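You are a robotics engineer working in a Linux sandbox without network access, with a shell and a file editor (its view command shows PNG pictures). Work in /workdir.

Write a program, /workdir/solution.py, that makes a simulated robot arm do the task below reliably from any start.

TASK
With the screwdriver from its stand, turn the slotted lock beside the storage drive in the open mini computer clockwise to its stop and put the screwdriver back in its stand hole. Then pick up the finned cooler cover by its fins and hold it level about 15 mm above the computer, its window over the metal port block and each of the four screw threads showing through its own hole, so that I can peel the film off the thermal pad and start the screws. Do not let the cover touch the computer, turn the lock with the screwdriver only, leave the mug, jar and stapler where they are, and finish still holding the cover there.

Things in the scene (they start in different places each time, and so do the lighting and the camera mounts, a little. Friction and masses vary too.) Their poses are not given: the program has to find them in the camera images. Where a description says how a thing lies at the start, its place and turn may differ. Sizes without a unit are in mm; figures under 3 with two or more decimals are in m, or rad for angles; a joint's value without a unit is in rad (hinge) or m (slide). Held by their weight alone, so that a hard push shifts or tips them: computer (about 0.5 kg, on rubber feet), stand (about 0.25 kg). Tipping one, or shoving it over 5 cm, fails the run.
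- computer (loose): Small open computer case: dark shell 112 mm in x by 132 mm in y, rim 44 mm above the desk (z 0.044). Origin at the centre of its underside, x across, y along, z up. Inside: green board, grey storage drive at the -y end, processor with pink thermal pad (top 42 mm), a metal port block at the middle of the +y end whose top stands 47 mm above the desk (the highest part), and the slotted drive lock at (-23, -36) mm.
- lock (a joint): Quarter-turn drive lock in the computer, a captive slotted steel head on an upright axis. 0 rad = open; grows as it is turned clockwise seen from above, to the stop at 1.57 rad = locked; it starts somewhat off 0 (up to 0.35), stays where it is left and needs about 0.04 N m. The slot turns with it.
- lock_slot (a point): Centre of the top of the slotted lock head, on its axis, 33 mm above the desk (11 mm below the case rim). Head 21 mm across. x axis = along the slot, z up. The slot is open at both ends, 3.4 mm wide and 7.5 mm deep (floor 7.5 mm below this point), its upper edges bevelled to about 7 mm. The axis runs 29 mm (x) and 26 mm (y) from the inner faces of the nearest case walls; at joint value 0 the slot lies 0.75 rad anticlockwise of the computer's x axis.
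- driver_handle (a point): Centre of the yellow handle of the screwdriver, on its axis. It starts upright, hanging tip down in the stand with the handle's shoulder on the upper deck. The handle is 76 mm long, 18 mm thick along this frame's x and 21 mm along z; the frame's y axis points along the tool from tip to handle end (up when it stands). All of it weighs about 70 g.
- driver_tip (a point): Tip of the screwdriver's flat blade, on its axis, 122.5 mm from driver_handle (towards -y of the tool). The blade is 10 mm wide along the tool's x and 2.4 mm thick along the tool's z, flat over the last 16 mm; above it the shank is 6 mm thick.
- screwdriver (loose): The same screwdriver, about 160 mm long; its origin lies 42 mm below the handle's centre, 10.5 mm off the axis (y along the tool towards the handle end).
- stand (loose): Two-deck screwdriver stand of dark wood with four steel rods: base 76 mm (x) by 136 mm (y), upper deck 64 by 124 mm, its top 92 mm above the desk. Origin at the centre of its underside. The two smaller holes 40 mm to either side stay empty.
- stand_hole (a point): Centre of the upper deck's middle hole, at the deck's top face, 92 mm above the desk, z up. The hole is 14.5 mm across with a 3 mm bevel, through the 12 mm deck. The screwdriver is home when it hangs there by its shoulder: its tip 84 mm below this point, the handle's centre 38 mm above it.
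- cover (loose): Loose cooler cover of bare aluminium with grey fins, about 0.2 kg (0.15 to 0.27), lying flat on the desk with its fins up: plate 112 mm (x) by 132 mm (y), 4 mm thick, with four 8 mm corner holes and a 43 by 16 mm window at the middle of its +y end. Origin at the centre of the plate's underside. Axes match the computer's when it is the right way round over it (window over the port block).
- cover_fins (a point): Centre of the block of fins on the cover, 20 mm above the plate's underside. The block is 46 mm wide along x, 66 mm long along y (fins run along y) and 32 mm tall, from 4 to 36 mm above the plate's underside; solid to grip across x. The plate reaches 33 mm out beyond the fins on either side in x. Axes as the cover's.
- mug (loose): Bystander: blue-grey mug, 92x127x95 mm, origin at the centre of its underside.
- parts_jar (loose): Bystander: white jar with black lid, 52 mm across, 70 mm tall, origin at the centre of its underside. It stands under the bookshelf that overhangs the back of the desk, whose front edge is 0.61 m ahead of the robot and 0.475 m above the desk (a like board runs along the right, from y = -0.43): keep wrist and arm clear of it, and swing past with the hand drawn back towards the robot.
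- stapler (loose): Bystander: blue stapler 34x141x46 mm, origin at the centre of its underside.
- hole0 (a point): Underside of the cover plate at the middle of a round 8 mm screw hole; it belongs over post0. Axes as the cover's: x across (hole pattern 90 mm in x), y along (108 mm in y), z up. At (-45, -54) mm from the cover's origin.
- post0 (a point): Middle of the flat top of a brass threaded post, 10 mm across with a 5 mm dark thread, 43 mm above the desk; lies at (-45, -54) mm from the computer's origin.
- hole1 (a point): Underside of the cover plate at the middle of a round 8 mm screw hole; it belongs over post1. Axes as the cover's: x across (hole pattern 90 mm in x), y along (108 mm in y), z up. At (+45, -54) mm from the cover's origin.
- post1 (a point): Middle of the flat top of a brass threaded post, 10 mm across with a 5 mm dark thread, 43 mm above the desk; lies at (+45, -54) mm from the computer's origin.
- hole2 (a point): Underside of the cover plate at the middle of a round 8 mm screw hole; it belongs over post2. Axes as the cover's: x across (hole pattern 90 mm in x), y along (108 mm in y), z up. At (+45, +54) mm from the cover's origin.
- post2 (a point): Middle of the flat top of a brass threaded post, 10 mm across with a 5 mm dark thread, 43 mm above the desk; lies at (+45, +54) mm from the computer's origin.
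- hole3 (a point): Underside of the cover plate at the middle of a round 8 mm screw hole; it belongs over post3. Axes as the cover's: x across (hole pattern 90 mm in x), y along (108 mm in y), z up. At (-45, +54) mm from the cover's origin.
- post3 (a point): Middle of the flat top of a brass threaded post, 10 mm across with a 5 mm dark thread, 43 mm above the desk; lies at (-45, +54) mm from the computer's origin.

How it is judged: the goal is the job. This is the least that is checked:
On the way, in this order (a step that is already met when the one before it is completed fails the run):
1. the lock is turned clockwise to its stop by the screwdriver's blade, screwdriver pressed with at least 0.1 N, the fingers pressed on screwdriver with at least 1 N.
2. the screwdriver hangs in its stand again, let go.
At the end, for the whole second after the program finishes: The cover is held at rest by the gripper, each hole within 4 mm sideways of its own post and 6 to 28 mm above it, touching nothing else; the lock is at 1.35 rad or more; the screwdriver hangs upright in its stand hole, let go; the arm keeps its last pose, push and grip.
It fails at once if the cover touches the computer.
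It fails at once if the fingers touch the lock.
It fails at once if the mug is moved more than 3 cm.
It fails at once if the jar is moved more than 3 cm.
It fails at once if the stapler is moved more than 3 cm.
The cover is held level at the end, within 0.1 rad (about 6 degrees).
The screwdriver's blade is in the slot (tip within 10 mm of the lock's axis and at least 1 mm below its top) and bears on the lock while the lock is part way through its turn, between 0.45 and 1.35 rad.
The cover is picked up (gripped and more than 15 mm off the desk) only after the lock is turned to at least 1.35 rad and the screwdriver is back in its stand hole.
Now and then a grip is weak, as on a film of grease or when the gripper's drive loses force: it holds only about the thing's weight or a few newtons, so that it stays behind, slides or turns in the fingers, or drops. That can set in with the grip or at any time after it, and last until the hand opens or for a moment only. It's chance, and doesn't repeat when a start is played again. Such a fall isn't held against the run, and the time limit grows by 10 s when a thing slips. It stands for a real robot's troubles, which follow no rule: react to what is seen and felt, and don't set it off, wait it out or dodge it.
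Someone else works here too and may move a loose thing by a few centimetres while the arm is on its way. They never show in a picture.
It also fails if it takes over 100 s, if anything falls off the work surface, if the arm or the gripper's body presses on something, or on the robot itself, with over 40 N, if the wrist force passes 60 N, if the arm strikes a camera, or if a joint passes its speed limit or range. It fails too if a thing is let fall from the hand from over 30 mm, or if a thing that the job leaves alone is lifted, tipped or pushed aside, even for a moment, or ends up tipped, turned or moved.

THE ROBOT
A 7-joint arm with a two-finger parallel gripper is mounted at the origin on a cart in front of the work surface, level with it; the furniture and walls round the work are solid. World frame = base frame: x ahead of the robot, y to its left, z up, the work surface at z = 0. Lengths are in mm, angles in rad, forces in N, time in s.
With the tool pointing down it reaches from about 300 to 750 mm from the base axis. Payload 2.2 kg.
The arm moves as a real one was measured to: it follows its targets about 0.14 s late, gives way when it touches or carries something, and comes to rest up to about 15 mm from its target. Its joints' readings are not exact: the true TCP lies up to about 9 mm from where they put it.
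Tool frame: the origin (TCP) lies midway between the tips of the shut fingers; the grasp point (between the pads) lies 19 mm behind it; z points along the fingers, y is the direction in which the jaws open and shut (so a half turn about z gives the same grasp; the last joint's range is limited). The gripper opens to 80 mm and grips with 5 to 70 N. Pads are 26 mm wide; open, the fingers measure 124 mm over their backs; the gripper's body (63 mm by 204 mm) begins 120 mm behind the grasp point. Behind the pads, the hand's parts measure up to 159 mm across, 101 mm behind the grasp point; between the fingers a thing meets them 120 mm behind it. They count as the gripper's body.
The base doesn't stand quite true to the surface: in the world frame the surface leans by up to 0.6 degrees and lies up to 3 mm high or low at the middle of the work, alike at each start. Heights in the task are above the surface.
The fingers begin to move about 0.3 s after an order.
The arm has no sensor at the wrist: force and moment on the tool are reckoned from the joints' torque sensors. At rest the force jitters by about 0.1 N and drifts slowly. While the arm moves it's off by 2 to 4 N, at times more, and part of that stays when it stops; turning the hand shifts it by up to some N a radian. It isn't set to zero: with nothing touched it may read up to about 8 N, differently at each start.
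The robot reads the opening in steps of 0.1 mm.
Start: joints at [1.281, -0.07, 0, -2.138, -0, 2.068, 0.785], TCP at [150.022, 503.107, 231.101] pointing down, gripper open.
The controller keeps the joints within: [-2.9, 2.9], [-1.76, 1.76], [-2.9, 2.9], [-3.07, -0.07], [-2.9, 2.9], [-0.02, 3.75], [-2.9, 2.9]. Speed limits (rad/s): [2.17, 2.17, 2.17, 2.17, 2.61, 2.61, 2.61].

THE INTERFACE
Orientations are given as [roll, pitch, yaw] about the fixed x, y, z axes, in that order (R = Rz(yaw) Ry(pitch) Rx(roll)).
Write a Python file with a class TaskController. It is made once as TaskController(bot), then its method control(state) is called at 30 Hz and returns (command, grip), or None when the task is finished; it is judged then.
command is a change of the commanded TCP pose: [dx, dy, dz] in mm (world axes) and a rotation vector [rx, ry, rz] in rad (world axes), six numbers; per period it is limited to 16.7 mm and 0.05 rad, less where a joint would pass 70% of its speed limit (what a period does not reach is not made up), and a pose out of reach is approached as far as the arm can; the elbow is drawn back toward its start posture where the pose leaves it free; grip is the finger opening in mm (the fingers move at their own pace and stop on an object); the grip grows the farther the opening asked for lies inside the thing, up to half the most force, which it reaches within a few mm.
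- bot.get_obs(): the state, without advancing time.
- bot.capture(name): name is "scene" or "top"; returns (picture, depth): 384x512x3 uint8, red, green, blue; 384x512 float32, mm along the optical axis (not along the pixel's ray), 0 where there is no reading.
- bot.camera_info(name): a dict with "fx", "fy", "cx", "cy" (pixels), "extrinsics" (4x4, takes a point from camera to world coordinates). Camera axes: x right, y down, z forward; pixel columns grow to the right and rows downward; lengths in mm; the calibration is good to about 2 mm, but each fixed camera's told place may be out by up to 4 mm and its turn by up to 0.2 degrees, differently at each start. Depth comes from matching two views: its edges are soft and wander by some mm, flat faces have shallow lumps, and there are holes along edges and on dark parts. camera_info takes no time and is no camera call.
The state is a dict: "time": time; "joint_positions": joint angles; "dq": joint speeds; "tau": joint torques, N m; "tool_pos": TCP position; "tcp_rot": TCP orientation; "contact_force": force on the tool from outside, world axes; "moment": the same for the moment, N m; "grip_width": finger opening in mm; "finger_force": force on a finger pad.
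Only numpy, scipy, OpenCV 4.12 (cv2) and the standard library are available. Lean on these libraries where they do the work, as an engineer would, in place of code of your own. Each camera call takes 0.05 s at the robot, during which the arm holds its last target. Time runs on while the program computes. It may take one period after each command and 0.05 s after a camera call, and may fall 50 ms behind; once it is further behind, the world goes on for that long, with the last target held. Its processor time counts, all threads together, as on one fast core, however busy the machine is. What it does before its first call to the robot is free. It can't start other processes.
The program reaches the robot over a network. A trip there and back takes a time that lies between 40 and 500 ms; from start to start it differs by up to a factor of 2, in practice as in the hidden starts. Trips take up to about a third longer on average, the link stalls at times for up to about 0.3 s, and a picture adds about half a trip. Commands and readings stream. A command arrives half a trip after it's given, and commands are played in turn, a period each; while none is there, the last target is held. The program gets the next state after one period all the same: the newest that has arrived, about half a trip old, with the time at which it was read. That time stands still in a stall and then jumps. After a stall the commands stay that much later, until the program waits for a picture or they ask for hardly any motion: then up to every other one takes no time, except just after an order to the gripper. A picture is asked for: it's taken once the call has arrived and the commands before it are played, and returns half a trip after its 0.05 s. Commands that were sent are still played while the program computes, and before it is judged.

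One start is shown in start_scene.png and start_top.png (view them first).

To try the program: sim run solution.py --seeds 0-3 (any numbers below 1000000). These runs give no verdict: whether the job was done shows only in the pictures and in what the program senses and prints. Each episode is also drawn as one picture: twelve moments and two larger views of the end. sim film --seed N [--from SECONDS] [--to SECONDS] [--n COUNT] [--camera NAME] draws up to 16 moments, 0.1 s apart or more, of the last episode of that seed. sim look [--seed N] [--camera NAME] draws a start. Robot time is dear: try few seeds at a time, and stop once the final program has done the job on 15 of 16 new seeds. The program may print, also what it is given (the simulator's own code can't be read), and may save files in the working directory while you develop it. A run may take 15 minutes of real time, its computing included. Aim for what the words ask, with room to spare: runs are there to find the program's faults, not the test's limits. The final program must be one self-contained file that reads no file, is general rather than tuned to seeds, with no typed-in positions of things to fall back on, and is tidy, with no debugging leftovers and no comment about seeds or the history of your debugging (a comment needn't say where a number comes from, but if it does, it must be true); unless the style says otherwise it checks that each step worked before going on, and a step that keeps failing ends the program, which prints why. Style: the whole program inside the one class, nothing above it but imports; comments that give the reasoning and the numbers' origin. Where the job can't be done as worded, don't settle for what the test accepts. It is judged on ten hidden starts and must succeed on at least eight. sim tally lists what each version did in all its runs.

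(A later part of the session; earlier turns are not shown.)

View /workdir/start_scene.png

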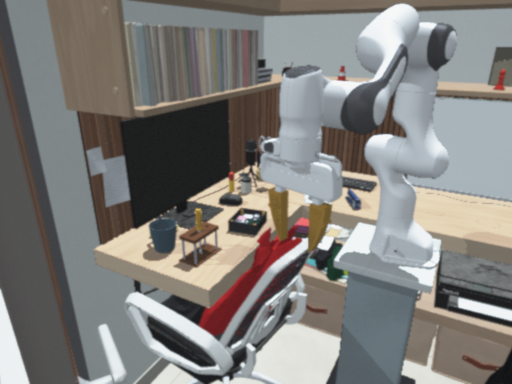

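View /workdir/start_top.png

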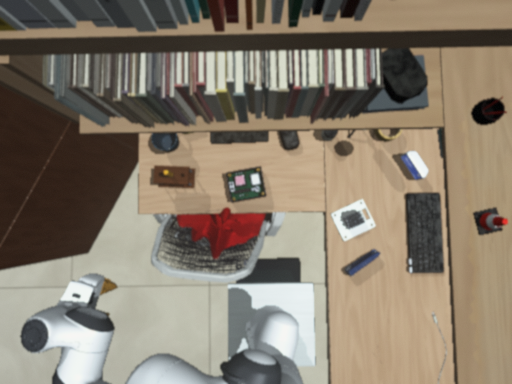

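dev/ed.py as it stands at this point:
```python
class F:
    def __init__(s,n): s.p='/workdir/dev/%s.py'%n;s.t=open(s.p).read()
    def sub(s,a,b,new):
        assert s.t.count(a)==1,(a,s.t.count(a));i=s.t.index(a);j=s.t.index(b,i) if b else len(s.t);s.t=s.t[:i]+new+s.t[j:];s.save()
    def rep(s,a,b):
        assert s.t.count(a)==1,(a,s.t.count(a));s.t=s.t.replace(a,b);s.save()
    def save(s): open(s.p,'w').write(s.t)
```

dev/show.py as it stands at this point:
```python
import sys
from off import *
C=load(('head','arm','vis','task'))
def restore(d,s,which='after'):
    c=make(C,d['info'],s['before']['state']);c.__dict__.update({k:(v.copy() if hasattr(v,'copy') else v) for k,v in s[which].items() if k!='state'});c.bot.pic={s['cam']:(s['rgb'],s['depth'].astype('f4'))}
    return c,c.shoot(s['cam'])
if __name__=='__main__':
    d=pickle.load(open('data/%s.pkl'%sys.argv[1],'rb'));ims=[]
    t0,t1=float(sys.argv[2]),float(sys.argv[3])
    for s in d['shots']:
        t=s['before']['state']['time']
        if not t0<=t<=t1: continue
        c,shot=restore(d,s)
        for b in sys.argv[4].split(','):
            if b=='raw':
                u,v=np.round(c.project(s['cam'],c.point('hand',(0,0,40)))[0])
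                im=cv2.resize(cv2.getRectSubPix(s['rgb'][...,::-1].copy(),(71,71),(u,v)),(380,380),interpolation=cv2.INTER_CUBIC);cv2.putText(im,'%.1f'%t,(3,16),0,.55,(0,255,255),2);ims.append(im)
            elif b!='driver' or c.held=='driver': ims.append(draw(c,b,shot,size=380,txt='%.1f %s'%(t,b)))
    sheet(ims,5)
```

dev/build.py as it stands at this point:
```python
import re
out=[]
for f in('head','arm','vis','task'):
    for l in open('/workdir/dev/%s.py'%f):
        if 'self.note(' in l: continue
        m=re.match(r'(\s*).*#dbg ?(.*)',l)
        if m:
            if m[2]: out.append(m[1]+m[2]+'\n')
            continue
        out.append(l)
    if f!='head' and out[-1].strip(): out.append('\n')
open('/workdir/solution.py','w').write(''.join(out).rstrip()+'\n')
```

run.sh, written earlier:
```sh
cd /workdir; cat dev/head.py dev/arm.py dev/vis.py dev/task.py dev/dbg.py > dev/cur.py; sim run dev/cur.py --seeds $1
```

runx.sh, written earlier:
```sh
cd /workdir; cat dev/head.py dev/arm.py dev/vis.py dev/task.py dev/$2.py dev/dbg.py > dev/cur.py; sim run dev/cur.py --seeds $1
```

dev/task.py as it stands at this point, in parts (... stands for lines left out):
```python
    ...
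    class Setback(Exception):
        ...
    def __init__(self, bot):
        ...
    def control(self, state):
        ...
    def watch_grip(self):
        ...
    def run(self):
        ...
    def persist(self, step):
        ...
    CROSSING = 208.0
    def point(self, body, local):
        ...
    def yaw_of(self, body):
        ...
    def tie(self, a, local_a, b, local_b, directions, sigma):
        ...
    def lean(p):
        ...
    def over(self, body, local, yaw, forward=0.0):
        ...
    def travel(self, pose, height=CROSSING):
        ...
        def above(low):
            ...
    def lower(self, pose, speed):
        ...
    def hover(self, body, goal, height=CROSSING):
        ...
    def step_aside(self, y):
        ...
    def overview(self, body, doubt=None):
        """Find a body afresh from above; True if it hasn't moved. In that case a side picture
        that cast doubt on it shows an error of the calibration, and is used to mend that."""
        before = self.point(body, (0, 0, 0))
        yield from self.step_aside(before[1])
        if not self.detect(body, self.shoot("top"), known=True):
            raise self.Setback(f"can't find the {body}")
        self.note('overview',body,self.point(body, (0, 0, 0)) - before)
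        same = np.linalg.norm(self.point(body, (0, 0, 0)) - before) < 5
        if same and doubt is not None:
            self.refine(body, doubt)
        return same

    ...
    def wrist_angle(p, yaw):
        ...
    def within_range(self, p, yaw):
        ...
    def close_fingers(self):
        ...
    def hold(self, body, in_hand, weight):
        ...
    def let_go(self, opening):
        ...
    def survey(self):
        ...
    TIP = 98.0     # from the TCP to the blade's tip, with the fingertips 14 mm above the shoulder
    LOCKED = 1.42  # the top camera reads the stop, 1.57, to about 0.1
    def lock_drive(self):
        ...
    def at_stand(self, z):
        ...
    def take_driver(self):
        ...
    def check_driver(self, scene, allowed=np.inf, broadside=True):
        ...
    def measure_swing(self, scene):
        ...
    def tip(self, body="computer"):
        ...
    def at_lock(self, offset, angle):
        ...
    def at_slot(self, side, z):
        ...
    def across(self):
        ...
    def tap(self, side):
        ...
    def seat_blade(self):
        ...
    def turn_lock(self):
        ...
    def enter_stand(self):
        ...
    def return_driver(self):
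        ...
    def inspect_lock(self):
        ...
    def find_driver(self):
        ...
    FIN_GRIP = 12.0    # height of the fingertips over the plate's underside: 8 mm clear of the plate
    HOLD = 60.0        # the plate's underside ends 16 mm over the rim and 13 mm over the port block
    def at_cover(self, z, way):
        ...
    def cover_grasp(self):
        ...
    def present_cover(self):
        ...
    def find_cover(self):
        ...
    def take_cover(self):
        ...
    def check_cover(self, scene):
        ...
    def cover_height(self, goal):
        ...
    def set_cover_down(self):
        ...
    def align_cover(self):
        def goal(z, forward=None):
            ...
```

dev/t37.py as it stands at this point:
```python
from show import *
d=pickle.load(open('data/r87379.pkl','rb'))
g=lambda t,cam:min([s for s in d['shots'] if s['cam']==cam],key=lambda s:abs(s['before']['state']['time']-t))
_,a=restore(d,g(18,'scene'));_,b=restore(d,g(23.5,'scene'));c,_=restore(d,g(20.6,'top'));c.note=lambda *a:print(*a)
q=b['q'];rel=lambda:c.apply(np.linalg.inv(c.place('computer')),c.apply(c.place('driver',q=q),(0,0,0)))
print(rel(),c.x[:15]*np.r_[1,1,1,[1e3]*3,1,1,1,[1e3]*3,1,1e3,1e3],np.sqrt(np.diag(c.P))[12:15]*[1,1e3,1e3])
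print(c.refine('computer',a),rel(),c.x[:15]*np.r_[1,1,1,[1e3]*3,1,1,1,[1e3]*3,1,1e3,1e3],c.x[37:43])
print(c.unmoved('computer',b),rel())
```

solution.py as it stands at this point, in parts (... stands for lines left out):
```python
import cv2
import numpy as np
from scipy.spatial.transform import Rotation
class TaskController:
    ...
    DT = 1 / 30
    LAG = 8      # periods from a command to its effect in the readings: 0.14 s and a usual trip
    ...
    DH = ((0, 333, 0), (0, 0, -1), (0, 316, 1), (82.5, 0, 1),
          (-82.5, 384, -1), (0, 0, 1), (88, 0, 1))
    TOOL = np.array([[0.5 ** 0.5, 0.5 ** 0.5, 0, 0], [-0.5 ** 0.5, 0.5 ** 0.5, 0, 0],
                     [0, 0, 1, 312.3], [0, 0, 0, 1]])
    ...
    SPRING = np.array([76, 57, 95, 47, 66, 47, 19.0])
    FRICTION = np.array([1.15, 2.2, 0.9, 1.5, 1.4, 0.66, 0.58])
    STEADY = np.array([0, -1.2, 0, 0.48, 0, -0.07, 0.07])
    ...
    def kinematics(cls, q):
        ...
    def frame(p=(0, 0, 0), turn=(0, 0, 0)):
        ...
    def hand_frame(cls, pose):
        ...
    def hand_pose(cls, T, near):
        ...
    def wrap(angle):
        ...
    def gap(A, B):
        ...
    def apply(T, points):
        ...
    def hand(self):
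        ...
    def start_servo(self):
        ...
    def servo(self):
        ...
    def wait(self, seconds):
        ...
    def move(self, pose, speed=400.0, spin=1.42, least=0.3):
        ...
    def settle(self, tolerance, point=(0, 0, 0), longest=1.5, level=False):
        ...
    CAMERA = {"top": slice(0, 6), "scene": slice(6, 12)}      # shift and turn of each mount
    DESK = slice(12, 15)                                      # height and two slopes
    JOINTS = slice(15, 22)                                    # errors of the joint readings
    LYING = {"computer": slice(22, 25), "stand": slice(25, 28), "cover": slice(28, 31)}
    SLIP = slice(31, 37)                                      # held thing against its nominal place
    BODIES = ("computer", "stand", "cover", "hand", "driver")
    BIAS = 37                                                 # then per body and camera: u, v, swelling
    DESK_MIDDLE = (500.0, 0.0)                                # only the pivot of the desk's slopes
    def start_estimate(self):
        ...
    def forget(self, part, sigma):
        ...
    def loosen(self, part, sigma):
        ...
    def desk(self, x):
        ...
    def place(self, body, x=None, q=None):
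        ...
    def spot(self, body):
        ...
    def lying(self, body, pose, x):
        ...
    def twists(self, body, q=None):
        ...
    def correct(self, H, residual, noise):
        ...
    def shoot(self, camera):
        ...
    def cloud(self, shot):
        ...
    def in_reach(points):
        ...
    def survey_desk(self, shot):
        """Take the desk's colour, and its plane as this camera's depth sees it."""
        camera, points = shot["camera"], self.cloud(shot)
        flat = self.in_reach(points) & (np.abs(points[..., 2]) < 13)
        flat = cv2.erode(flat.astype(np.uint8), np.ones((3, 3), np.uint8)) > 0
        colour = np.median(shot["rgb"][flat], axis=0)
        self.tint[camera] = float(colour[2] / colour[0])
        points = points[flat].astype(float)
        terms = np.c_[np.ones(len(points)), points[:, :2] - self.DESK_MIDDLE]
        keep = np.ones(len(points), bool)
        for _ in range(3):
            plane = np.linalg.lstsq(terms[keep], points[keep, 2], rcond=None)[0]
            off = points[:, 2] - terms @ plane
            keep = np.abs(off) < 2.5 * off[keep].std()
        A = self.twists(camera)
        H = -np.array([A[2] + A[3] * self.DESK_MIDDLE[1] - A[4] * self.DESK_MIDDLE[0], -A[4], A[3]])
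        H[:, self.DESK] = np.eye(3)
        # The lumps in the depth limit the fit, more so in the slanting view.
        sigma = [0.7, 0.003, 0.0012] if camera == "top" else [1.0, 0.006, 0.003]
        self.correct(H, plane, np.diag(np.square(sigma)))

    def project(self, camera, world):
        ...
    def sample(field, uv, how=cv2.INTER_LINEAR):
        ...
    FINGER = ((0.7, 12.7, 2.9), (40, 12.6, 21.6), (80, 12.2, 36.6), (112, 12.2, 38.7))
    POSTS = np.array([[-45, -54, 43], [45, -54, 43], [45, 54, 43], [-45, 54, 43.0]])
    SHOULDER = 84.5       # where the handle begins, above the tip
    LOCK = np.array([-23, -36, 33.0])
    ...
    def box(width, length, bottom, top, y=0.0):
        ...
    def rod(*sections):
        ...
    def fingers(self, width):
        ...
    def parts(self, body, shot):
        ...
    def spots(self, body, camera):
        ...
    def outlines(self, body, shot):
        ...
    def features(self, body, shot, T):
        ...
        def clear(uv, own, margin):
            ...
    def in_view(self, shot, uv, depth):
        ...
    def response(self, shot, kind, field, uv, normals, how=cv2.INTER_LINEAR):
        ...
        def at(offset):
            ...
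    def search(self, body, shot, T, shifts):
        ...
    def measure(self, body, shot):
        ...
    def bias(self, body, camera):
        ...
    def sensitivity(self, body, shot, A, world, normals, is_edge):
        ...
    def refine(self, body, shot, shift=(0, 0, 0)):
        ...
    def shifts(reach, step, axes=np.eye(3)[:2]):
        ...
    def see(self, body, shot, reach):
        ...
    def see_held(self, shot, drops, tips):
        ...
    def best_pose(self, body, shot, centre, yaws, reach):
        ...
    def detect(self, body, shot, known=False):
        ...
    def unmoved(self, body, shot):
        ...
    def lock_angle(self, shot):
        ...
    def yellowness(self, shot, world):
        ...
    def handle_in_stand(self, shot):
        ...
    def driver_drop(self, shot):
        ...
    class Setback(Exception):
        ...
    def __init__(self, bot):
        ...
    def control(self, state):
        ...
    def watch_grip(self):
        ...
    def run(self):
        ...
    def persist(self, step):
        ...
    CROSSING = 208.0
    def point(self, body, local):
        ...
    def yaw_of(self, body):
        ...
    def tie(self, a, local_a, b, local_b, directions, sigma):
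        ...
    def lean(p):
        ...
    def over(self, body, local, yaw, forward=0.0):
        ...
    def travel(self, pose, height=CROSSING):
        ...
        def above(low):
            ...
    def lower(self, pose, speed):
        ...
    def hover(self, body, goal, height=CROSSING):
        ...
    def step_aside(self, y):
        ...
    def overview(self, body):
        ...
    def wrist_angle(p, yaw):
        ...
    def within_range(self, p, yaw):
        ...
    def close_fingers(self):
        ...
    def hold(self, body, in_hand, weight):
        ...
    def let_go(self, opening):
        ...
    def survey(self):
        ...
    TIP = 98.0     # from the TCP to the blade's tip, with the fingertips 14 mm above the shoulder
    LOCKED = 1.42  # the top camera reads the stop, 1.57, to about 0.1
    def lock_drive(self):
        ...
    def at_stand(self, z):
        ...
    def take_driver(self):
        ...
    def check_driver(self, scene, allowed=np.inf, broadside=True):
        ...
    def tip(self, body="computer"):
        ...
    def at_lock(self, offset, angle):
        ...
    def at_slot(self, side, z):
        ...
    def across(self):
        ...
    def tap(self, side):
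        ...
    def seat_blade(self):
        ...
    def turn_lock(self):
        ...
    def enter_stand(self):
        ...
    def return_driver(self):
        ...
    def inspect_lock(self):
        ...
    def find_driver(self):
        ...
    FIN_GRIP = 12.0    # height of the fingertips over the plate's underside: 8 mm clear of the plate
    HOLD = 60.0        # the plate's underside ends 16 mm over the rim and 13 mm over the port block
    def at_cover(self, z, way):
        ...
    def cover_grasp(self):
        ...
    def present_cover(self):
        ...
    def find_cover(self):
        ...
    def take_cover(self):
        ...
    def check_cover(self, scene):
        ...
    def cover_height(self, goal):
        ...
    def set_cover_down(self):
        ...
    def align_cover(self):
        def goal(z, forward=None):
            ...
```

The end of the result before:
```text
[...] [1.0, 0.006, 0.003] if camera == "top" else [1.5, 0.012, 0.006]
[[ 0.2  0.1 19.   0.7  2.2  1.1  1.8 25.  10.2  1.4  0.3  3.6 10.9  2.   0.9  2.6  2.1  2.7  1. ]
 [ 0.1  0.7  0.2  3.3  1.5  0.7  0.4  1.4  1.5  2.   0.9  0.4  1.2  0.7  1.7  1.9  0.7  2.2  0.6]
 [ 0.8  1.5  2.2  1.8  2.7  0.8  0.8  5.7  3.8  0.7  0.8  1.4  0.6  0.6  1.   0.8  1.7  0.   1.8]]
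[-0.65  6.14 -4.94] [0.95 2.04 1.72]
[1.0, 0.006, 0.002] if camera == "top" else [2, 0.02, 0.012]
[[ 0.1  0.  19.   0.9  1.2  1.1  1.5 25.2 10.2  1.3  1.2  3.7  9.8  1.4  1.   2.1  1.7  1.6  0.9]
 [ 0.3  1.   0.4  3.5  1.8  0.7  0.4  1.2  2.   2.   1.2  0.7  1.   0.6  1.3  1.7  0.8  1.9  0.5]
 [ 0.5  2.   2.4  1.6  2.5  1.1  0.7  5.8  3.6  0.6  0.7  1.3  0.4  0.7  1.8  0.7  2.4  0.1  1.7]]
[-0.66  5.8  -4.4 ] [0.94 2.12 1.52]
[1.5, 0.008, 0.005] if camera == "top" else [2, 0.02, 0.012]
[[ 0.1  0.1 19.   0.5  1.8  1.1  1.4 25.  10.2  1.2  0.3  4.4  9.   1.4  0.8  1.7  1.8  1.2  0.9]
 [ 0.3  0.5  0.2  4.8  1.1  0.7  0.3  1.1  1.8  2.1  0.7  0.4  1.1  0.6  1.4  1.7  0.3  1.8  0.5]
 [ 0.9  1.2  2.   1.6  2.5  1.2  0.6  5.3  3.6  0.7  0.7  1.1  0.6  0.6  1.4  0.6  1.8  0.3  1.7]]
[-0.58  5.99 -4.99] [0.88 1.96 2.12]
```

```bash
cd /workdir/dev && python3 - <<'E'
from ed import F
F('vis').rep('''        # The lumps in the depth limit the fit, more so in the slanting view.
        sigma = [0.7, 0.003, 0.0012] if camera == "top" else [1.0, 0.006, 0.003]''','''        # Lumps in the depth and flat clutter limit the fit, much more so in the slanting view.
        sigma = [1.0, 0.006, 0.0025] if camera == "top" else [2.0, 0.02, 0.01]''')
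F('task').rep('''            self.refine(body, doubt)
''','''            self.loosen(self.DESK, [1, 0, 0.004])
            self.refine(body, doubt)
''')
E
sed -i "s/^print(c.refine('computer',a)/c.loosen(c.DESK,[1,0,.004]);print(c.refine('computer',a)/" t37.py; cd ..; python3 dev/t37.py
cat > dev/x6.py <<'E'

_U=TaskController
class TaskController(_U):
    def hold(self,body,*a):
        super().hold(body,*a)
        if body=='driver' and not hasattr(self,'_once'): self._once=1;self.disturbed=True
E
bash dev/runx.sh 306 x6;  bash dev/run.sh 302
```

```text
[-21.53 -35.64  63.3 ] [-2.24 -1.29  2.72 -1.99  0.63  0.43  0.55 -0.95  1.62 -1.37 -2.46 -0.28 -1.9  -0.65 -9.13] [1.26 2.41 1.5 ]
0.7906976744186046 [-22.16 -35.78  64.87] [-2.28 -1.63  2.61 -1.73  0.55  1.05  0.81 -0.8   1.43 -1.73 -2.36 -0.53 -2.5  -0.29 -6.43] [ 0.   -0.02  0.06  0.01  0.03 -0.09]
unmoved computer 0.8405512571334839 0.8405512571334839 0.9302325581395349 [-3.04  8.72  0.03]
False [-22.16 -35.78  64.87]
seed 306: ran (62.08 s, 0.36 s of it while the program computed)
  peaks (forces smoothed over 0.04 s; joint_speed as a share of its limit): {'wrist_N': 12.01, 'joint_speed': 0.55}; upsets: ['computer was moved 31 mm at 1.6 s']
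  printed:
      0.3 found [ 493.4   217.21   -0.    515.58 -266.3    -0.24  518.92   29.07    0.93] 0.058
      8.4 unmoved stand 0.856 0.856 0.947 [ 0.09 -1.67 -0.01]
     10.9 closed 16.16
     12.6 driver True -3.5 [ 0.8   0.   -3.34  0.   -0.03 -0.  ]
     13.8    held driver 1.0 1.0 [ 0.02 -0.01]
     18.3 unmoved computer 0.255 0.756 0.339 [ -1.31 -10.16  -0.  ]
     20.5 overview computer [-28.64 -11.28  -0.2 ]
     23.0 unmoved computer 0.755 0.755 0.814 [ 0.62  0.58 -0.  ]
     23.0 driver False 1.5 [ 0.44  0.   -3.3   0.   -1.35 -0.  ]
     23.0    shank 0.727 [ 0.26  0.03 -3.26 -0.06 -1.68 -0.02]
     25.4 tap -1.0 -1.539 -1.57 [ 0.76 -1.41 -3.98]
     29.3 tap 1.5 1.301 1.21 [-1.33  0.47  2.6 ]
     33.2 tap -2.0 -1.805 -1.853 [ 0.09 -2.33 -4.03]
     36.6 turned [ 0.83  1.63 -3.96]
     40.9 unmoved stand 0.874 0.874 0.929 [ 0.52 -1.67  0.  ]
     40.9 driver False 2.5 [ 0.25  0.04 -3.33 -0.06 -1.67 -0.02]
     40.9    shank 0.545 [-0.17  0.03 -3.44 -0.05 -2.19 -0.02]
     45.9 lock here 1.58 [-0.24 -0.14  0.  ]
     50.4 unmoved cover 0.527 0.55 0.615 [ 1.29 -0.82 -0.04]
     52.6 closed 43.935
     53.7    held cover 0.9 0.903 [-0.82 -0.02]
     53.9    top 1.0 [-0.88 -0.24 -0.55] [ 0.97 -0.08  0.62 -0.12 -0.35 -0.01]
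     56.9 unmoved computer 0.715 0.715 0.78 [-0.73  1.33 -0.  ]
     56.9    held cover 1.0 1.0 [-0.78  0.  ]
     57.1    top 1.0 [-0.33  0.01 -0.21] [ 1.43  0.03  0.95 -0.15 -0.22 -0.01]
     59.6 unmoved computer 0.679 0.679 0.737 [-0.26  0.5   0.01]
     59.6    held cover 0.914 0.886 [-0.56  0.  ]
     59.8    top 1.0 [-0.03  0.11 -0.01] [ 1.27  0.02  1.03 -0.11 -0.17  0.03]
     59.8 final [ 0.24  0.03 17.34  0.24 -0.2  17.31  0.52 -0.2  17.3   0.52  0.03 17.34]
     60.4 unmoved computer 0.686 0.686 0.73 [-0.16  0.5   0.01]
     60.4    held cover 0.914 0.943 [-0.53  0.  ]
     60.7    top 1.0 [-0.    0.01 -0.01] [ 1.19  0.02  1.04 -0.07 -0.16  0.04]
     60.7 final [ 0.17 -0.06 17.14  0.17 -0.19 17.09  0.32 -0.19 17.05  0.32 -0.06 17.09]
    Done at 60.7 s: holes within 0.4 mm of the posts.
    LOG r71659
seed 306 drawn, picture: /workdir/pics/film_95_306.png
1 run
seed 302: ran (56.58 s, 0.36 s of it while the program computed)
  peaks (forces smoothed over 0.04 s; joint_speed as a share of its limit): {'wrist_N': 8.24, 'joint_speed': 0.54}; upsets: ['computer was moved 35 mm at 2.7 s']
  printed:
      0.4 found [ 504.68  -25.2     0.17  519.23  223.41    0.17  485.15 -269.46    0.8 ] 0.204
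      9.6 unmoved stand 0.868 0.868 0.938 [ 0.01  0.31 -0.  ]
     12.0 closed 16.16
     14.0 driver False -1.5 [ 0.03 -0.    0.47 -0.    0.01  0.  ]
     14.0    shank 1.0 [ 0.49 -0.    0.39  0.    0.09 -0.  ]
     17.6 unmoved computer 0.295 0.866 0.51 [-14.21  15.21   0.01]
     20.1 overview computer [-32.43  12.1   -0.02]
     23.2 unmoved computer 0.834 0.834 0.98 [ 0.07 -0.38  0.01]
     23.2 driver False 0.5 [ 0.5  -0.    0.46  0.    0.06 -0.  ]
     23.2    shank 1.0 [ 0.74 -0.04  0.41  0.03  0.14 -0.  ]
     25.7 tap -1.0 -0.476 -1.127 [ 0.58 -0.97 -7.51]
     28.9 turned [ 1.62 -0.44 -7.51]
     33.0 unmoved stand 0.934 0.934 1.0 [ 0.    0.38 -0.  ]
     33.0 driver False 0.5 [ 0.74 -0.04  0.42  0.03  0.14 -0.  ]
     33.0    shank 1.0 [ 0.59 -0.04  0.44  0.02  0.38 -0.  ]
     38.4 lock here 1.572 [-0.06  0.28 -0.01]
     42.9 unmoved cover 0.895 0.895 1.0 [-1.73 -0.14 -0.02]
     45.5 closed 43.935
     46.8    held cover 1.0 1.0 [-0.69 -0.03]
     47.1    top 0.0 [-0.3   0.19 -0.23] [ 0.94 -0.05  0.08 -0.15 -0.31  0.03]
     50.2 unmoved computer 0.86 0.86 1.0 [ 0.17 -0.18  0.01]
     50.2    held cover 1.0 1.0 [-0.36 -0.01]
     50.5    top 1.0 [ 0.29  0.96 -0.03] [ 1.47 -0.03 -0.27 -0.18 -0.46 -0.02]
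     53.8 unmoved computer 0.851 0.851 0.967 [-0.38  1.24  0.  ]
     53.8    held cover 0.828 0.828 [-0.6  0. ]
     54.1    top 1.0 [-0.01  0.04  0.04] [ 1.65 -0.   -0.56 -0.19 -0.48  0.01]
     54.1 final [ 0.21 -0.62 17.27  0.21 -0.78 17.26  0.4  -0.78 17.16  0.4  -0.62 17.17]
     54.8 unmoved computer 0.808 0.808 0.966 [-0.46  1.2   0.  ]
     54.8    held cover 0.793 0.793 [-0.34 -0.  ]
     55.1    top 1.0 [0.03 0.04 0.02] [ 1.73  0.02 -0.72 -0.21 -0.52  0.02]
     55.1 final [-0.03 -0.49 17.18 -0.03 -0.7  17.13  0.22 -0.7  16.99  0.22 -0.49 17.03]
    Done at 55.1 s: holes within 0.7 mm of the posts.
    LOG r34664
seed 302 drawn, picture: /workdir/pics/film_96_302.png
1 run
```

```bash
cd /workdir/dev && python3 - <<'E'
from ed import F
F('task').rep('''            self.loosen(self.DESK, [1, 0, 0.004])
''','''            self.loosen(self.DESK, [1, 0, 0.004])
            self.loosen(self.bias(body, "scene"), [0, 0.6, 0])
''')
E
sed -i "s/^c.loosen(c.DESK,\[1,0,.004\]);/c.loosen(c.DESK,[1,0,.004]);c.loosen(c.bias('computer','scene'),[0,.6,0]);/" t37.py; cd ..; python3 dev/t37.py;  bash dev/run.sh 307
```

```text
[-21.53 -35.64  63.3 ] [-2.24 -1.29  2.72 -1.99  0.63  0.43  0.55 -0.95  1.62 -1.37 -2.46 -0.28 -1.9  -0.65 -9.13] [1.26 2.41 1.5 ]
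0.8372093023255814 [-22.33 -35.83  63.92] [-2.29 -1.5   2.6  -1.87  0.5   1.15  0.86 -0.77  1.54 -1.58 -2.35 -0.61 -2.27 -0.17 -8.41] [ 0.   -0.02  0.06  0.01  0.48 -0.06]
unmoved computer 0.8324217200279236 0.844485878944397 0.9302325581395349 [-1.92  6.05  0.03]
True [-22.6  -35.92  63.79]
seed 307: ran (57.67 s, 0.44 s of it while the program computed)
  peaks (forces smoothed over 0.04 s; joint_speed as a share of its limit): {'wrist_N': 5.36, 'joint_speed': 0.52}
  printed:
      0.4 found [ 537.35 -291.92    0.12  531.92  270.69   -0.26  520.14   -2.93    0.28] 0.159
      9.3 unmoved stand 0.716 0.716 0.763 [-0.68  0.82 -0.  ]
     12.1 closed 16.16
     14.0 driver False -4.5 [ 0.67  0.   -0.37  0.    0.08  0.  ]
     14.0    shank 0.545 [ 1.24 -0.   -0.49  0.    0.53 -0.  ]
     18.2 unmoved computer 0.844 0.844 0.93 [-2.72  9.65  0.03]
     20.9 overview computer [0.15 0.05 0.03]
     23.7 unmoved computer 0.835 0.838 0.93 [-1.66  4.95  0.03]
     23.7 driver False -2.5 [ 1.23 -0.   -0.45  0.    0.52 -0.  ]
     23.7    shank 0.0 [ 1.23 -0.   -0.45  0.    0.52 -0.  ]
     26.7 tap -1.0 -2.017 -2.098 [ 1.28 -1.67 -8.33]
     30.0 turned [ 1.16 -3.09 -8.2 ]
     35.5 unmoved stand 0.729 0.729 0.81 [ 0.24 -0.66 -0.01]
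     35.5 driver False -0.5 [ 1.23 -0.   -0.46  0.    0.52 -0.  ]
     35.5    shank 0.636 [ 0.71  0.   -0.38  0.   -0.03 -0.01]
     40.6 lock here 1.63 [ 0.36 -0.15 -0.05]
     44.4 unmoved cover 0.931 0.931 1.0 [-0.38 -1.13 -0.  ]
     46.9 closed 43.935
     48.2    held cover 1.0 1.0 [0.64 0.  ]
     48.5    top 1.0 [-0.07  0.09 -0.03] [ 0.26 -0.02  0.17 -0.07  0.03 -0.02]
     51.6 unmoved computer 0.813 0.813 0.895 [-0.42  2.67  0.02]
     51.6    held cover 0.792 0.652 [11.66  0.16]
     51.8    top 0.882 [-0.39 -0.3  -0.12] [ 0.27 -0.04 -0.07 -0.03 -0.06 -0.1 ]
     55.0 unmoved computer 0.851 0.851 0.893 [-1.06  2.74  0.02]
     55.0    held cover 0.75 0.75 [2.36 0.03]
     55.3    top 0.0 [-0.03  0.05  0.05] [ 0.29 -0.04 -0.09 -0.03 -0.09 -0.12]
     55.3 final [ 0.12 -0.44 16.94  0.12 -0.63 16.81  0.35 -0.63 16.72  0.35 -0.44 16.85]
     56.0 unmoved computer 0.853 0.853 0.929 [-0.92  2.2   0.01]
     56.0    held cover 0.75 0.792 [4.02 0.05]
     56.2    top 0.0 [0.01 0.16 0.05] [ 0.23 -0.05 -0.04 -0.06 -0.08 -0.13]
     56.2 final [-0.2  -0.36 17.03 -0.2  -0.55 16.91  0.02 -0.55 16.82  0.02 -0.36 16.94]
    Done at 56.2 s: holes within 0.6 mm of the posts.
    LOG r87379
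seed 307 drawn, picture: /workdir/pics/film_97_307.png
1 run
```

```bash
cd /workdir && cat > dev/t41.py <<'E'
from show import *
A=[]
for f in sorted(glob.glob('data/r*.pkl')):
    d=pickle.load(open(f,'rb'));o=[]
    for s in d['shots']:
        if s['cam']=='scene' and s['before']['held']=='driver' and len(s['before']['x'])==67:
            c,shot=restore(d,s,'before');c.x[33]=0;o.append(c.driver_drop(shot))
    print(f[5:],np.array(o));A+=o[:3]
print(np.median(A),np.mean(A),np.std(A))
E
python3 dev/t41.py
```

```text
r31063.pkl [-0.5 -0.5  0.5]
r34323.pkl [-1.5 -1.5 -0.5]
r34664.pkl [-0.5 -0.5  1.5  0.5]
r42801.pkl [-2.5 -1.5 -2.5]
r47895.pkl [-0.5  0.5  1.5  0.5]
r48993.pkl [-0.5  1.5  0.5  0.5 -0.5  1.5]
r61739.pkl [-2.5 -2.5 -1.5 -2.5]
r66492.pkl [-3.5  0.5 -0.5 -2.5]
r71659.pkl [-2.5 -2.5 -1.5 -1.5 -0.5]
r80024.pkl []
r81254.pkl []
r82146.pkl [-1.5  0.5 -0.5]
r87379.pkl [-4.5 -1.5 -3.5 -0.5]
r87663.pkl [-0.5  1.5  2.5 -0.5]
r87701.pkl [0.5 0.5 0.5]
r89854.pkl [-1.5  0.5  0.5 -2.5]
r9417.pkl [ 0.5 -0.5  1.5]
r96831.pkl [-0.5  0.5  2.5]
r97600.pkl [-3.5 -2.5  1.5]
-0.5 -0.5980392156862745 1.6119030521227145
```

```bash
cd /workdir && python3 dev/build.py && python3 -m pyflakes solution.py; grep -n "note\|dbg\|seed" solution.py; sim run solution.py --seeds 400-407
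```

```text
seed 400: ran (51.23 s, 0.48 s of it while the program computed)
  peaks (forces smoothed over 0.04 s; joint_speed as a share of its limit): {'wrist_N': 8.35, 'joint_speed': 0.52}
  printed:
    Done at 49.9 s: holes within 0.6 mm of the posts.
seed 401: ran (58.24 s, 0.38 s of it while the program computed)
  peaks (forces smoothed over 0.04 s; joint_speed as a share of its limit): {'wrist_N': 6.2, 'joint_speed': 0.55}; upsets: ['computer was moved 19 mm at 9.8 s']
  printed:
    Done at 56.9 s: holes within 0.7 mm of the posts.
seed 402: ran (56.97 s, 0.58 s of it while the program computed)
  peaks (forces smoothed over 0.04 s; joint_speed as a share of its limit): {'wrist_N': 7.12, 'joint_speed': 0.51}; upsets: ['computer was moved 20 mm at 1.9 s']
  printed:
    Done at 55.6 s: holes within 0.5 mm of the posts.
seed 403: ran (57.39 s, 0.5 s of it while the program computed)
  peaks (forces smoothed over 0.04 s; joint_speed as a share of its limit): {'wrist_N': 7.36, 'joint_speed': 0.58}; upsets: ['computer was moved 28 mm at 3.1 s']
  printed:
    Done at 56.0 s: holes within 0.5 mm of the posts.
seed 404: ran (55.41 s, 0.66 s of it while the program computed)
  peaks (forces smoothed over 0.04 s; joint_speed as a share of its limit): {'wrist_N': 7.81, 'joint_speed': 0.55}; upsets: ['computer was moved 27 mm at 15.2 s']
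  printed:
    Done at 54.1 s: holes within 0.7 mm of the posts.
seed 405: ran (52.68 s, 0.43 s of it while the program computed)
  peaks (forces smoothed over 0.04 s; joint_speed as a share of its limit): {'wrist_N': 6.76, 'joint_speed': 0.52}
  printed:
    Done at 51.3 s: holes within 0.6 mm of the posts.
seed 406: ran (65.48 s, 0.6 s of it while the program computed)
  peaks (forces smoothed over 0.04 s; joint_speed as a share of its limit): {'wrist_N': 7.89, 'joint_speed': 0.57}
  printed:
    Done at 64.1 s: holes within 0.9 mm of the posts.
seed 407: ran (54.26 s, 0.43 s of it while the program computed)
  peaks (forces smoothed over 0.04 s; joint_speed as a share of its limit): {'wrist_N': 9.65, 'joint_speed': 0.56}
  printed:
    Done at 52.9 s: holes within 0.8 mm of the posts.
seed 400 drawn, picture: /workdir/pics/film_105_400.png
seed 401 drawn, picture: /workdir/pics/film_105_401.png
seed 402 drawn, picture: /workdir/pics/film_105_402.png
seed 403 drawn, picture: /workdir/pics/film_105_403.png
seed 404 drawn, picture: /workdir/pics/film_105_404.png
seed 405 drawn, picture: /workdir/pics/film_105_405.png
seed 406 drawn, picture: /workdir/pics/film_105_406.png
seed 407 drawn, picture: /workdir/pics/film_105_407.png
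8 run
```

```bash
cd /workdir && sim run solution.py --seeds 408-415
```

View /workdir/pics/film_105_406.png

```text
seed 408: ran (57.63 s, 0.24 s of it while the program computed)
  peaks (forces smoothed over 0.04 s; joint_speed as a share of its limit): {'wrist_N': 6.53, 'joint_speed': 0.52}; upsets: ['computer was moved 26 mm at 5.0 s']
  printed:
    Done at 56.3 s: holes within 0.7 mm of the posts.
seed 409: ran (53.73 s, 0.4 s of it while the program computed)
  peaks (forces smoothed over 0.04 s; joint_speed as a share of its limit): {'wrist_N': 8.38, 'joint_speed': 0.55}
  printed:
    Done at 52.4 s: holes within 0.2 mm of the posts.
seed 410: ran (50.01 s, 0.2 s of it while the program computed)
  peaks (forces smoothed over 0.04 s; joint_speed as a share of its limit): {'wrist_N': 7.91, 'joint_speed': 0.52}
  printed:
    Done at 48.7 s: holes within 0.4 mm of the posts.
seed 411: ran (40.66 s, 0.23 s of it while the program computed)
  peaks (forces smoothed over 0.04 s; joint_speed as a share of its limit): {'wrist_N': 2.35, 'joint_speed': 0.58}; upsets: ['computer was moved 29 mm at 17.4 s']
  printed:
    At 20.6 s: can't find the computer
    At 25.3 s: can't find the computer
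    At 30.0 s: can't find the computer
    At 34.7 s: can't find the computer
    At 39.3 s: can't find the computer
    Stopped: a step keeps failing, the last time because can't find the computer
seed 412: ran (59.56 s, 0.41 s of it while the program computed)
  peaks (forces smoothed over 0.04 s; joint_speed as a share of its limit): {'wrist_N': 8.04, 'joint_speed': 0.51}
  printed:
    Done at 58.2 s: holes within 0.3 mm of the posts.
seed 413: ran (59.78 s, 0.41 s of it while the program computed)
  peaks (forces smoothed over 0.04 s; joint_speed as a share of its limit): {'wrist_N': 8.67, 'joint_speed': 0.52}; upsets: ['computer was moved 29 mm at 6.3 s']
  printed:
    Done at 58.4 s: holes within 0.8 mm of the posts.
seed 414: ran (52.01 s, 0.27 s of it while the program computed)
  peaks (forces smoothed over 0.04 s; joint_speed as a share of its limit): {'wrist_N': 8.02, 'joint_speed': 0.55}
  printed:
    Done at 50.6 s: holes within 0.6 mm of the posts.
seed 415: ran (52.2 s, 0.39 s of it while the program computed)
  peaks (forces smoothed over 0.04 s; joint_speed as a share of its limit): {'wrist_N': 8.23, 'joint_speed': 0.51}
  printed:
    Done at 50.9 s: holes within 0.8 mm of the posts.
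seed 408 drawn, picture: /workdir/pics/film_113_408.png
seed 409 drawn, picture: /workdir/pics/film_113_409.png
seed 410 drawn, picture: /workdir/pics/film_113_410.png
seed 411 drawn, picture: /workdir/pics/film_113_411.png
seed 412 drawn, picture: /workdir/pics/film_113_412.png
seed 413 drawn, picture: /workdir/pics/film_113_413.png
seed 414 drawn, picture: /workdir/pics/film_113_414.png
seed 415 drawn, picture: /workdir/pics/film_113_415.png
8 run
```

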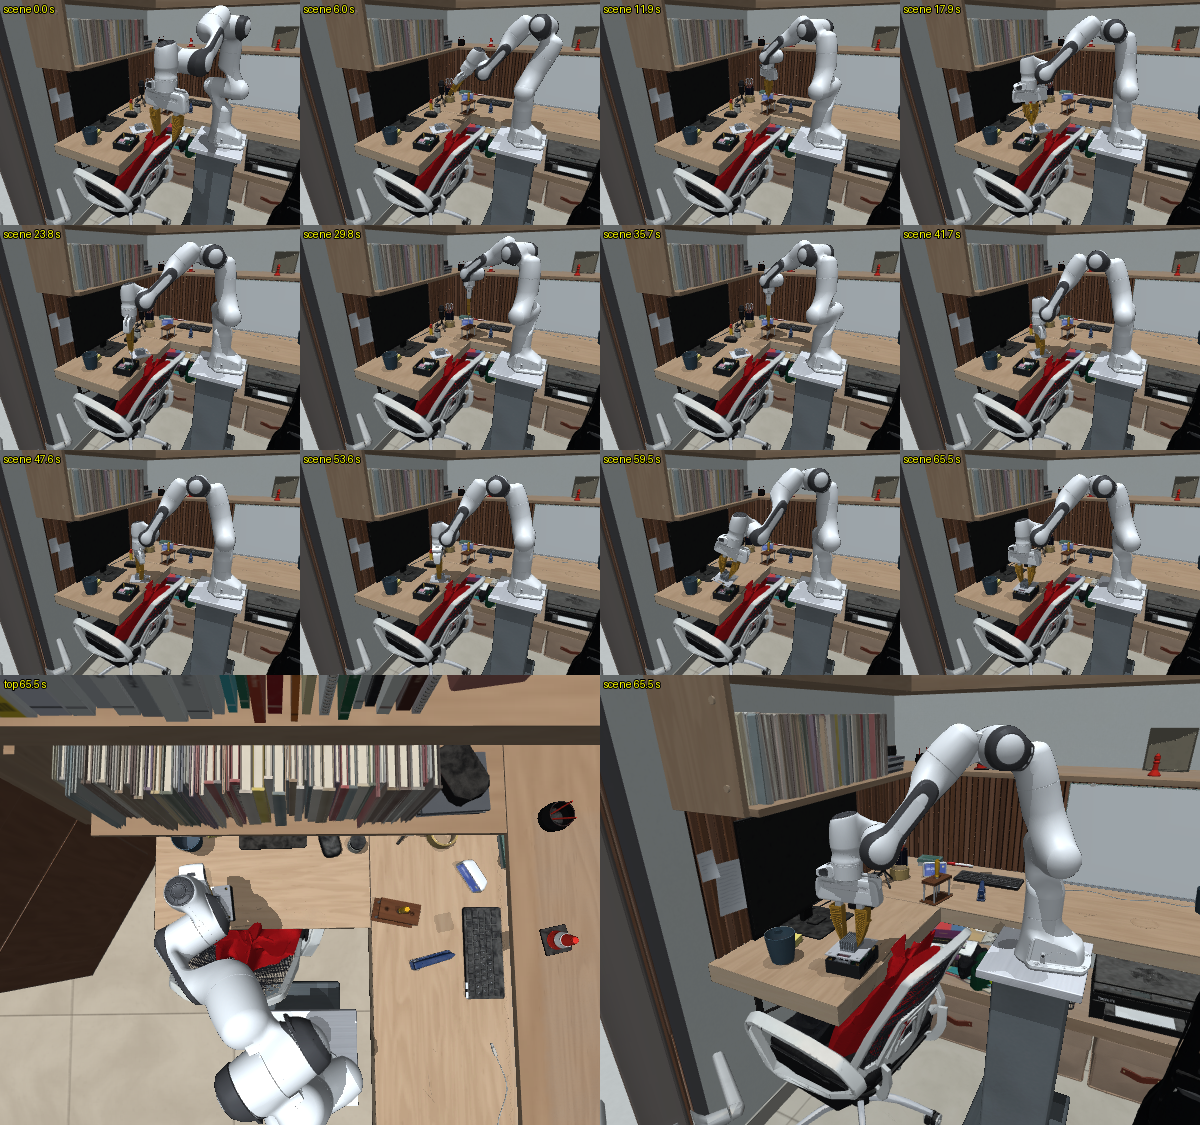

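View /workdir/pics/film_113_411.png

```bash
cd /workdir && sim film --seed 411 --from 16 --to 21 --n 4 --camera top; sim tally | tail -30
```

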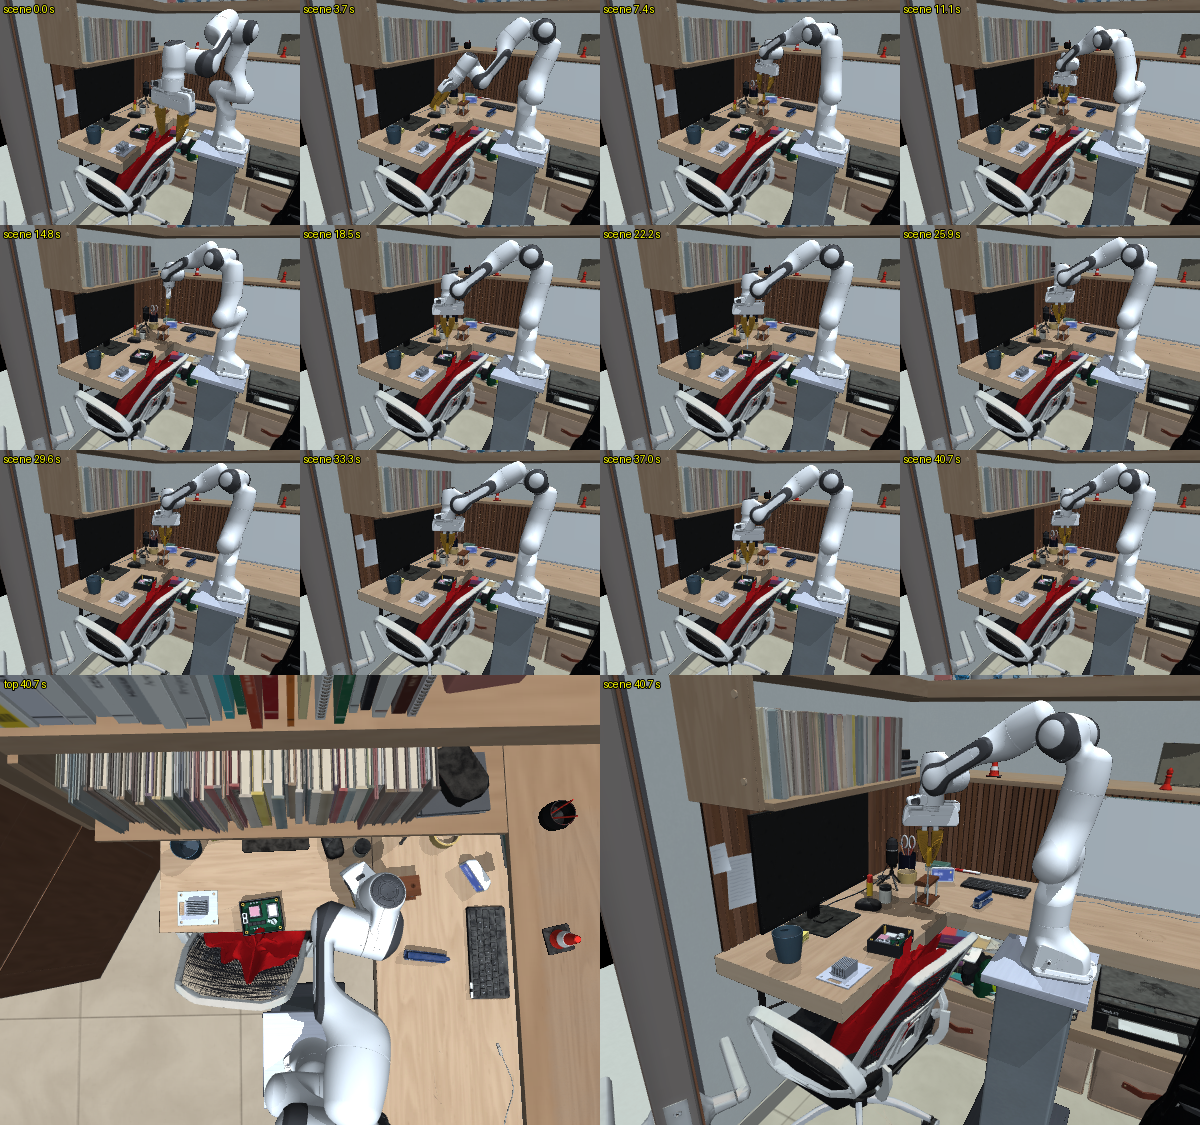

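```text
picture: /workdir/pics/part_0_411.png
versions 1-25: 68 runs
version 26, dev/cur.py: 1 runs, on seeds 106; peak wrist force 8 N, highest fall 0 mm, largest shift of a thing to be left alone 0 mm
version 27, dev/cur.py: 2 runs, on seeds 1,106; peak wrist force 10 N, highest fall 0 mm, largest shift of a thing to be left alone 0 mm
version 28, dev/cur.py: 2 runs, on seeds 1,106; peak wrist force 11 N, highest fall 0 mm, largest shift of a thing to be left alone 0 mm
version 29, solution.py: 8 runs, on seeds 200-207; peak wrist force 10 N, highest fall 0 mm, largest shift of a thing to be left alone 0 mm
version 30, dev/cur.py: 1 runs, on seeds 206; peak wrist force 2 N, highest fall 0 mm, largest shift of a thing to be left alone 0 mm
version 31, solution.py: 9 runs, on seeds 206,300-307; peak wrist force 28 N, highest fall 1 mm, largest shift of a thing to be left alone 0 mm
version 32, dev/cur.py: 2 runs, on seeds 302,306; peak wrist force 20 N, highest fall 0 mm, largest shift of a thing to be left alone 0 mm
version 33, dev/cur.py: 1 runs, on seeds 307; peak wrist force 7 N, highest fall 0 mm, largest shift of a thing to be left alone 0 mm
version 34, dev/cur.py: 1 runs, on seeds 306; peak wrist force 12 N, highest fall 0 mm, largest shift of a thing to be left alone 0 mm
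version 35, dev/cur.py: 1 runs, on seeds 302; peak wrist force 8 N, highest fall 0 mm, largest shift of a thing to be left alone 0 mm
version 36, dev/cur.py: 1 runs, on seeds 307; peak wrist force 5 N, highest fall 0 mm, largest shift of a thing to be left alone 0 mm
version 37, solution.py as it stands: 16 runs, on seeds 400-415; peak wrist force 10 N, highest fall 0 mm, largest shift of a thing to be left alone 0 mm
```

View /workdir/pics/part_0_411.png

```bash
cd /workdir && head -30 solution.py; grep -n "print(\|open(" solution.py; sim tally | head -5
```

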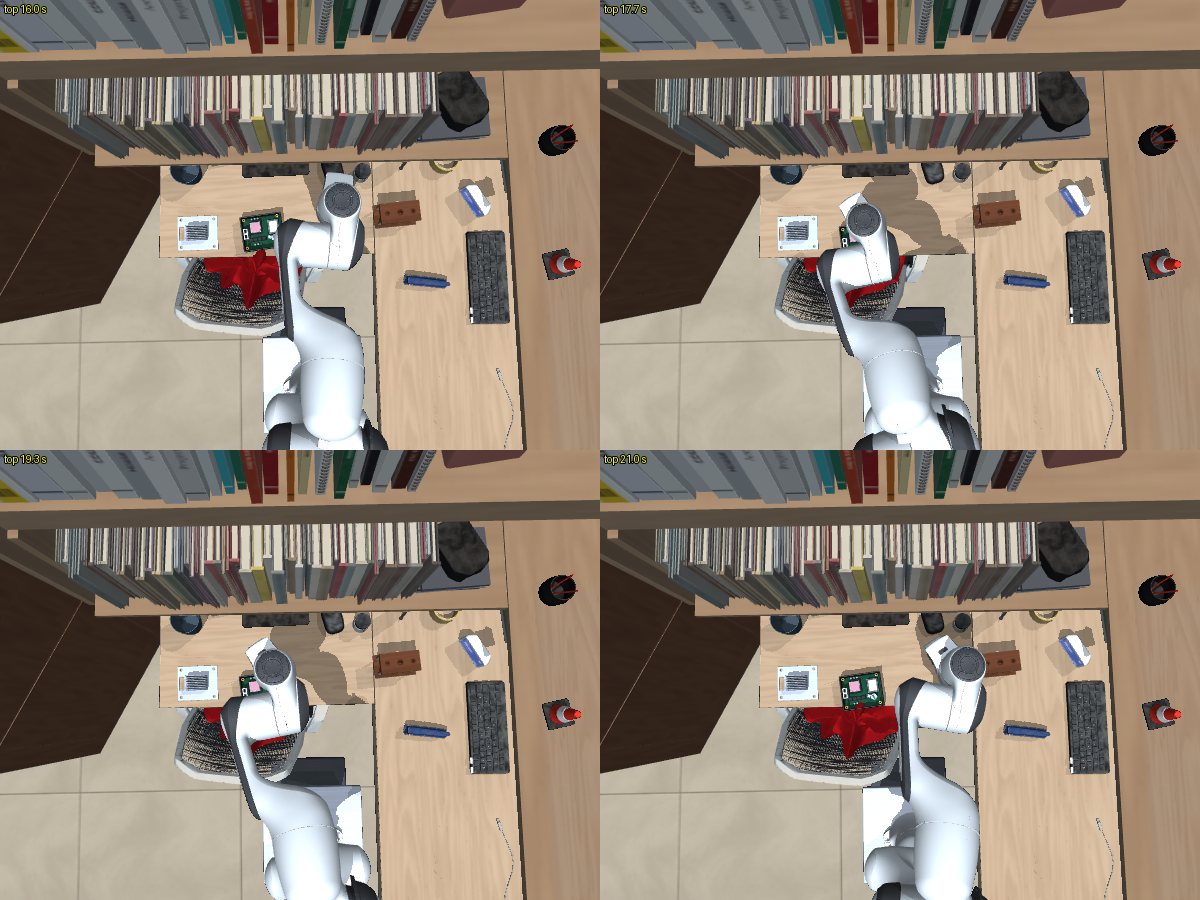

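```text
import cv2
import numpy as np
from scipy.spatial.transform import Rotation


class TaskController:
    """Locks the drive with the screwdriver, hangs that up, and holds the cover over the computer.

    A pixel of either camera is about 4 mm wide at the desk, more than the job's tolerances. So
    outlines of the things and of the fingers are fitted to a fraction of a pixel, and one filter
    turns them into the poses of cameras, arm and things. A servo that knows the arm's friction
    brings the hand there, and the blade feels for the last millimetres. Units: mm, rad, N, s.
    """

    # ------------------------------------------------------------------ arm model
    DT = 1 / 30
    LAG = 8      # periods from a command to its effect in the readings: 0.14 s and a usual trip
    # Modified DH table (a, d, sine of the twist); with the TCP 312.3 mm along the last
    # axis and turned by -45 degrees it reproduces the robot's own tool readings.
    DH = ((0, 333, 0), (0, 0, -1), (0, 316, 1), (82.5, 0, 1),
          (-82.5, 384, -1), (0, 0, 1), (88, 0, 1))
    TOOL = np.array([[0.5 ** 0.5, 0.5 ** 0.5, 0, 0], [-0.5 ** 0.5, 0.5 ** 0.5, 0, 0],
                     [0, 0, 1, 312.3], [0, 0, 0, 1]])
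    # The arm acts like springs (per joint in N m/rad, plus 385 N/m and 11.6 N m/rad at the
    # flange) pulling against dry friction and a steady torque (N m). Fitted to slow sweeps; the
    # frictions are then adjusted so that the arm doesn't hunt. Joint 1 has twice as much as
    # given here, but in small sideways moves joint 3 gives way before it.
    SPRING = np.array([76, 57, 95, 47, 66, 47, 19.0])
    FRICTION = np.array([1.15, 2.2, 0.9, 1.5, 1.4, 0.66, 0.58])
    STEADY = np.array([0, -1.2, 0, 0.48, 0, -0.07, 0.07])
743:            print("Stopped:", problem)
777:                print(f"At {self.state['time']:.1f} s: {problem}")
1304:                print(f"Done at {self.state['time']:.1f} s: holes within {sideways:.1f} mm of the posts.")
versions 1-25: 68 runs
version 26, dev/cur.py: 1 runs, on seeds 106; peak wrist force 8 N, highest fall 0 mm, largest shift of a thing to be left alone 0 mm
version 27, dev/cur.py: 2 runs, on seeds 1,106; peak wrist force 10 N, highest fall 0 mm, largest shift of a thing to be left alone 0 mm
version 28, dev/cur.py: 2 runs, on seeds 1,106; peak wrist force 11 N, highest fall 0 mm, largest shift of a thing to be left alone 0 mm
version 29, solution.py: 8 runs, on seeds 200-207; peak wrist force 10 N, highest fall 0 mm, largest shift of a thing to be left alone 0 mm
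```

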